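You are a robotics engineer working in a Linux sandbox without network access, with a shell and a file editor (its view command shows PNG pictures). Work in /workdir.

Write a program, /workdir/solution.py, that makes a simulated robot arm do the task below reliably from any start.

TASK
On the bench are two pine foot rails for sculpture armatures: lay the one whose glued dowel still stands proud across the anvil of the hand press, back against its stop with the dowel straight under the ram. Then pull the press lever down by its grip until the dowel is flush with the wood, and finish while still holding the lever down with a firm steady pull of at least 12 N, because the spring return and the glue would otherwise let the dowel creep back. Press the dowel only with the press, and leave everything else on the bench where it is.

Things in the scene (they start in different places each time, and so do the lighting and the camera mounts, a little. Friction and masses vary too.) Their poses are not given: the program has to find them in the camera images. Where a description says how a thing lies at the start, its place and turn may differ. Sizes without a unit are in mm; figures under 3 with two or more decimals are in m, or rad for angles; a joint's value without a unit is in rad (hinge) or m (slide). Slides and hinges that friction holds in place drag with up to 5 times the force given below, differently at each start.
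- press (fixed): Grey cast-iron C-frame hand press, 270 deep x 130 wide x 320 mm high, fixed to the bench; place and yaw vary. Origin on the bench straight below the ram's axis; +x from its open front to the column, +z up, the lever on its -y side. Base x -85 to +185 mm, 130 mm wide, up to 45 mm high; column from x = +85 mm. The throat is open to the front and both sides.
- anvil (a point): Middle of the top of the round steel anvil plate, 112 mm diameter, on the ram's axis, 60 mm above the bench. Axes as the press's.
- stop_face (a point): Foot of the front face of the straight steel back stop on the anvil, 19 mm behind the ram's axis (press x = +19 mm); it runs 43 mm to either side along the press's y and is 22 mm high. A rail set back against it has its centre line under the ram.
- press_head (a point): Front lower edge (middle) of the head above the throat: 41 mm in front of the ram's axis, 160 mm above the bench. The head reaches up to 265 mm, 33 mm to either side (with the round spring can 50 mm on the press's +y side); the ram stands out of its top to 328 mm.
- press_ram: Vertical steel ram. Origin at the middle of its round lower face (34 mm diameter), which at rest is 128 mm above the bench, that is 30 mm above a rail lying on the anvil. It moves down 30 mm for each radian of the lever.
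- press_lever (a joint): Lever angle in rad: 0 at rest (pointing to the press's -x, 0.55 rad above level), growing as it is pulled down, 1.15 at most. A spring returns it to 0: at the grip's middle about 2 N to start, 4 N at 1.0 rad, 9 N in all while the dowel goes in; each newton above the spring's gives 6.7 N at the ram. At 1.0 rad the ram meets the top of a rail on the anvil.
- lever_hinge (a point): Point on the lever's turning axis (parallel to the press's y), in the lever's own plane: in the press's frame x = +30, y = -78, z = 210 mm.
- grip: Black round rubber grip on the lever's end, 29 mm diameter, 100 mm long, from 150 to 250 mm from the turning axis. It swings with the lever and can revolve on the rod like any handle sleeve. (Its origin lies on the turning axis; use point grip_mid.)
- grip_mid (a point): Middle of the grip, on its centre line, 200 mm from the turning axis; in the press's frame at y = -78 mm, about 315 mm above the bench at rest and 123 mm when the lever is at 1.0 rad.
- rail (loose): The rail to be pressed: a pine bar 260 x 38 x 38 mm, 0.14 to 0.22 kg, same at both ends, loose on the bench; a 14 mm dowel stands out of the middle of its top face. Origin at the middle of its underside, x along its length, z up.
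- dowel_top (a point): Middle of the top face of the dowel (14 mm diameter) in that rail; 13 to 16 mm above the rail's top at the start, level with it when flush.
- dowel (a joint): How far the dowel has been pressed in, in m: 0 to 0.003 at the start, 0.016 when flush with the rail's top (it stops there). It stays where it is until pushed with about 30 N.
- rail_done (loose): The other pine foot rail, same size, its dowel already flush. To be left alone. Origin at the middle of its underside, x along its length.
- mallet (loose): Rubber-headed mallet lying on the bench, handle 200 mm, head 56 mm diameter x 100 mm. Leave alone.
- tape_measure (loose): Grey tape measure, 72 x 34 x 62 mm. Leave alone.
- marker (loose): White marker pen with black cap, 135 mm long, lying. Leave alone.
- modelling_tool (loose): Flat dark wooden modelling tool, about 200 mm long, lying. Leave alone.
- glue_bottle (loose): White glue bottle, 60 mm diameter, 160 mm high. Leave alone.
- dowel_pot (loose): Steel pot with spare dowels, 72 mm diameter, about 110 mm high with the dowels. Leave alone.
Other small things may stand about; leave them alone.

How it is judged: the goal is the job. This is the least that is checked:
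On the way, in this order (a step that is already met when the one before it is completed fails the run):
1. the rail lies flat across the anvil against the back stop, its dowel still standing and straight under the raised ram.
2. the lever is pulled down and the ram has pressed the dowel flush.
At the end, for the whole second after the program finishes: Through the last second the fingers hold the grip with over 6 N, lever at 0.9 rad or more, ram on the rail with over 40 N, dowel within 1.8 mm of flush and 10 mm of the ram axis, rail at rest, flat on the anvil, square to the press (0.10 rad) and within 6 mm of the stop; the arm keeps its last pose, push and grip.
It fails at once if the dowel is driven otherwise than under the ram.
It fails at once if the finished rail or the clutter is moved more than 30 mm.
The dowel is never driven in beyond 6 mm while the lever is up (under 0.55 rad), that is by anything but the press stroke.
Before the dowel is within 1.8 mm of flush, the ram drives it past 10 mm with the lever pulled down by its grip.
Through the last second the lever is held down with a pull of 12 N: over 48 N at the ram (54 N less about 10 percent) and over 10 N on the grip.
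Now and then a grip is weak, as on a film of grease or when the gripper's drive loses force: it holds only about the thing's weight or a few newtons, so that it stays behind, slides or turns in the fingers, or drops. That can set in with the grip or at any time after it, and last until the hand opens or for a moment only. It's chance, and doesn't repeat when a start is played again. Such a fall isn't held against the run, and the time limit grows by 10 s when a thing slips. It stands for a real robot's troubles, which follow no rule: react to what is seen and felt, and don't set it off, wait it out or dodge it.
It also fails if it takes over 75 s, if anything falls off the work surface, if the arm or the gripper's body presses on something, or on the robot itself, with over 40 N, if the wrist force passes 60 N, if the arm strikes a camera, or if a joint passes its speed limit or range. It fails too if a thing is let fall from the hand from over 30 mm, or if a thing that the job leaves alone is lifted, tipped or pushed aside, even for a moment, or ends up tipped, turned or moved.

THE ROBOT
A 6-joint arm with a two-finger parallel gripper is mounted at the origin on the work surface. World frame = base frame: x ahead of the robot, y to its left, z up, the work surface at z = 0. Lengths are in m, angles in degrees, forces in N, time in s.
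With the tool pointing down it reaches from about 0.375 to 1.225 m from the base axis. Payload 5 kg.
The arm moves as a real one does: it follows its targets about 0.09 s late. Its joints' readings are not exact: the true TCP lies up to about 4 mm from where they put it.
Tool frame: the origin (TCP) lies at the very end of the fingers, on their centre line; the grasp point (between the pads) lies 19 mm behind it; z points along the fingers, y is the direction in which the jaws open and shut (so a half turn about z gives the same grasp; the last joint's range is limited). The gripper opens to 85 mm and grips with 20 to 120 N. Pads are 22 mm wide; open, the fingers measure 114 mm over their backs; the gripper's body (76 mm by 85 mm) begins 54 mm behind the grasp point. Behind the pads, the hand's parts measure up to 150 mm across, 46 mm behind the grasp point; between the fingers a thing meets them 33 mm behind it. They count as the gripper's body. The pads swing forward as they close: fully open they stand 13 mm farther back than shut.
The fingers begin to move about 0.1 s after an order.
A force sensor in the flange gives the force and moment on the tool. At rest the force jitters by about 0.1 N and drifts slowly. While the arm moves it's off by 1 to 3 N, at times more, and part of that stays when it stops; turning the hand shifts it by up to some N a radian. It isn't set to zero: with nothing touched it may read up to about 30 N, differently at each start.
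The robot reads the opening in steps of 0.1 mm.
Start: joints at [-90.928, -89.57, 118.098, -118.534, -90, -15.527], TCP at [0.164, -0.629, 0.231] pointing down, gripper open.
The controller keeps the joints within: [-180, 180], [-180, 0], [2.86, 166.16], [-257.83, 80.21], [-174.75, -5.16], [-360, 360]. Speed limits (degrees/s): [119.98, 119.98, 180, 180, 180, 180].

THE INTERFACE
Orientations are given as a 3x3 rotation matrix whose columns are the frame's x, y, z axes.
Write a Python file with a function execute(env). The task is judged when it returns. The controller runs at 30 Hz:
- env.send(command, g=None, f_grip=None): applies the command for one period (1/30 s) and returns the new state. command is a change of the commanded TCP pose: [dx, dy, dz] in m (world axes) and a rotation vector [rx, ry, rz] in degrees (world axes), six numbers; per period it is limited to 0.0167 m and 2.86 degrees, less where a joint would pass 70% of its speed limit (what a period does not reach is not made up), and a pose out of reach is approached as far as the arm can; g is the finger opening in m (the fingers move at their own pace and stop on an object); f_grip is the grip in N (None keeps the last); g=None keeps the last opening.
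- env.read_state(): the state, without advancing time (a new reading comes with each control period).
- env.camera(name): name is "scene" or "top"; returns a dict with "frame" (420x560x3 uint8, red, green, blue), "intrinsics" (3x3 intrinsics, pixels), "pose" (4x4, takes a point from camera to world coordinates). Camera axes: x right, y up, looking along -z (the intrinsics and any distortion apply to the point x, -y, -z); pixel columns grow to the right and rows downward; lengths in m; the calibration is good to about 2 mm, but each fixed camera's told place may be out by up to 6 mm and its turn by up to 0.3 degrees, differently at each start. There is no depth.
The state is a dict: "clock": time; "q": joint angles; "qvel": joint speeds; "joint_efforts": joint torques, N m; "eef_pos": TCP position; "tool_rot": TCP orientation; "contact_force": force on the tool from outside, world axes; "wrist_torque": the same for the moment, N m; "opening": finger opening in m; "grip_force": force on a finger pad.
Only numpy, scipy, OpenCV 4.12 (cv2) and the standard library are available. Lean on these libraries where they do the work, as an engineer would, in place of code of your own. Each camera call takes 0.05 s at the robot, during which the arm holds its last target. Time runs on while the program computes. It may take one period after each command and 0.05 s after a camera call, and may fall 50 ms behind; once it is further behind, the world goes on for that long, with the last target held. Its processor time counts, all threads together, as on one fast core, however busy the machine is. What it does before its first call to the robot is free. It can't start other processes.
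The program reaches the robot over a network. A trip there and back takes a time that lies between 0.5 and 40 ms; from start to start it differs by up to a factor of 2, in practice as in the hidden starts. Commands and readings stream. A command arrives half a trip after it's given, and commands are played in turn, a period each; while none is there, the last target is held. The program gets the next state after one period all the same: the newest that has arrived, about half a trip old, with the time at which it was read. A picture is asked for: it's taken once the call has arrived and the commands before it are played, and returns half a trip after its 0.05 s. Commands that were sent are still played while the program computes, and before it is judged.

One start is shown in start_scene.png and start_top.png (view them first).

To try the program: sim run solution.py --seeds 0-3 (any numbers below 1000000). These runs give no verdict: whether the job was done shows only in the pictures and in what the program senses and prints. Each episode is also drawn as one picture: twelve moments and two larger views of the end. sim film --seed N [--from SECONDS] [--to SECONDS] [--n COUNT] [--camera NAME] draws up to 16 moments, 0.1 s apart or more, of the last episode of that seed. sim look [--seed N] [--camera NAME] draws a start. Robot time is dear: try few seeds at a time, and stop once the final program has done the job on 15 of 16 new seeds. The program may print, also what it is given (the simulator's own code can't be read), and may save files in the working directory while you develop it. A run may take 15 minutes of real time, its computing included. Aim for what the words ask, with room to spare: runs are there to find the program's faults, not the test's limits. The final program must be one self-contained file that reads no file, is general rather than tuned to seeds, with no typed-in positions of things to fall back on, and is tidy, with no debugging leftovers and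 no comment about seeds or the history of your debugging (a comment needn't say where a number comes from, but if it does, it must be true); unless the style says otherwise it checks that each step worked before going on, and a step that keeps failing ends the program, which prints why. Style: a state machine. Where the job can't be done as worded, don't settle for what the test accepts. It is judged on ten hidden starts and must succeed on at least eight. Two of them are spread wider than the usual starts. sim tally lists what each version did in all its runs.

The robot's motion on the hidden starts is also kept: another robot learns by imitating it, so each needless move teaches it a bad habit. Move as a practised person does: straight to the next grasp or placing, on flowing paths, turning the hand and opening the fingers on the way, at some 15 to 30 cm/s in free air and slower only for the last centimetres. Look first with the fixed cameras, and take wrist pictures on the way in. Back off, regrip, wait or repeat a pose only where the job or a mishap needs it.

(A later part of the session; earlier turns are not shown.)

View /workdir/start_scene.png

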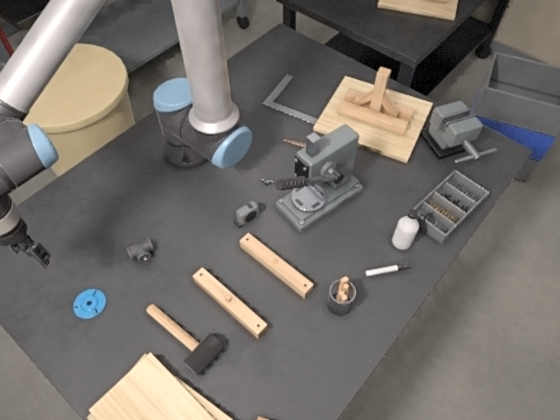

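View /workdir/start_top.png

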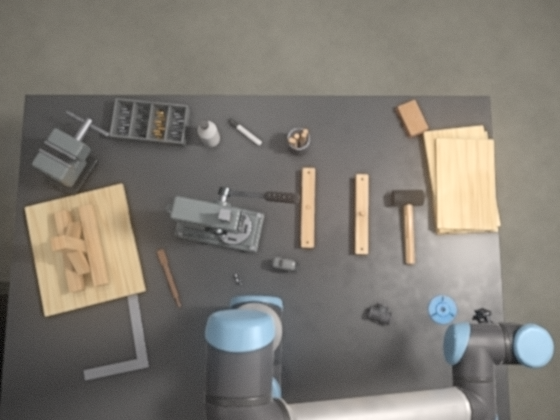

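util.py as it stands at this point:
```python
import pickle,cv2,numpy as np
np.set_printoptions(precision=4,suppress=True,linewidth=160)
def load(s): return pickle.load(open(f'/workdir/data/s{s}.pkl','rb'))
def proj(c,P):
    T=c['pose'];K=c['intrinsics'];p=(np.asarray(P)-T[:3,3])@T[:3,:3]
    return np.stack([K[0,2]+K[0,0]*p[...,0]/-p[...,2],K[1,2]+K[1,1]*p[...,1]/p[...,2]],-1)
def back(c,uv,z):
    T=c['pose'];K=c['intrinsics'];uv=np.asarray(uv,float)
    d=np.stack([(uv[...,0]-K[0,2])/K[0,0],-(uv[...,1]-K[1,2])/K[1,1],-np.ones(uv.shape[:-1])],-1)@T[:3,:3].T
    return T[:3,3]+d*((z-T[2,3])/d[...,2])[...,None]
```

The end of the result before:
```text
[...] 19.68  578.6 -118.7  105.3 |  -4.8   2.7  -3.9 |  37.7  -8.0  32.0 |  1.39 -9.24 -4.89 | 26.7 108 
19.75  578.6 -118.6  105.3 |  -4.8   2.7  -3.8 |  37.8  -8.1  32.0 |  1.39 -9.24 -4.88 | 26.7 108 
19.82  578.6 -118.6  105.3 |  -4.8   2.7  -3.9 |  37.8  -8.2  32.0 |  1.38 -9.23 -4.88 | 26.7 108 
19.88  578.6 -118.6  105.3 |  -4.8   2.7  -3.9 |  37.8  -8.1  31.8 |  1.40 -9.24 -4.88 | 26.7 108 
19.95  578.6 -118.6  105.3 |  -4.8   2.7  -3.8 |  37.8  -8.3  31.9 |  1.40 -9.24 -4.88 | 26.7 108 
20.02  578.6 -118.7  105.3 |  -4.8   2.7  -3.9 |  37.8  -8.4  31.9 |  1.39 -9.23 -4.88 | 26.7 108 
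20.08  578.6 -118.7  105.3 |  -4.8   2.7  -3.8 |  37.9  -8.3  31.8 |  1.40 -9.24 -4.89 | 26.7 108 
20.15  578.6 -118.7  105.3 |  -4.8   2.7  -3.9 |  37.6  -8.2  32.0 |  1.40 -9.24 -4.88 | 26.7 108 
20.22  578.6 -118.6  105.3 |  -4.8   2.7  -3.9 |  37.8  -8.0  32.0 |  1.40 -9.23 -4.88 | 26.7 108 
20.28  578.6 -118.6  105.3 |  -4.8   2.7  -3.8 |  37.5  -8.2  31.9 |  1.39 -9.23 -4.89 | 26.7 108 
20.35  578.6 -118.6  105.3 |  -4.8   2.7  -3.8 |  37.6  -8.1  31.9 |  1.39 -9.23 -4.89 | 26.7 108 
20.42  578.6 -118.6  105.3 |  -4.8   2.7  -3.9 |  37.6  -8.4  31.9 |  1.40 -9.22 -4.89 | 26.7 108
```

View /workdir/pics/film_17_5.png

```bash
cd /workdir; python3 - <<'E'
from util import *
log,shots,marks=pickle.load(open('logs/s5.pkl','rb'))
ims=[cv2.resize(c['frame'][100:320,120:400] if n=='top' else c['frame'][70:290,170:450],None,fx=2.3,fy=2.3,interpolation=cv2.INTER_CUBIC) for i,n,c in shots[2:]]
cv2.imwrite('pics/a.png',np.vstack([np.hstack(ims[0::2]),np.hstack(ims[1::2])])[...,::-1])
E
```

View /workdir/pics/a.png

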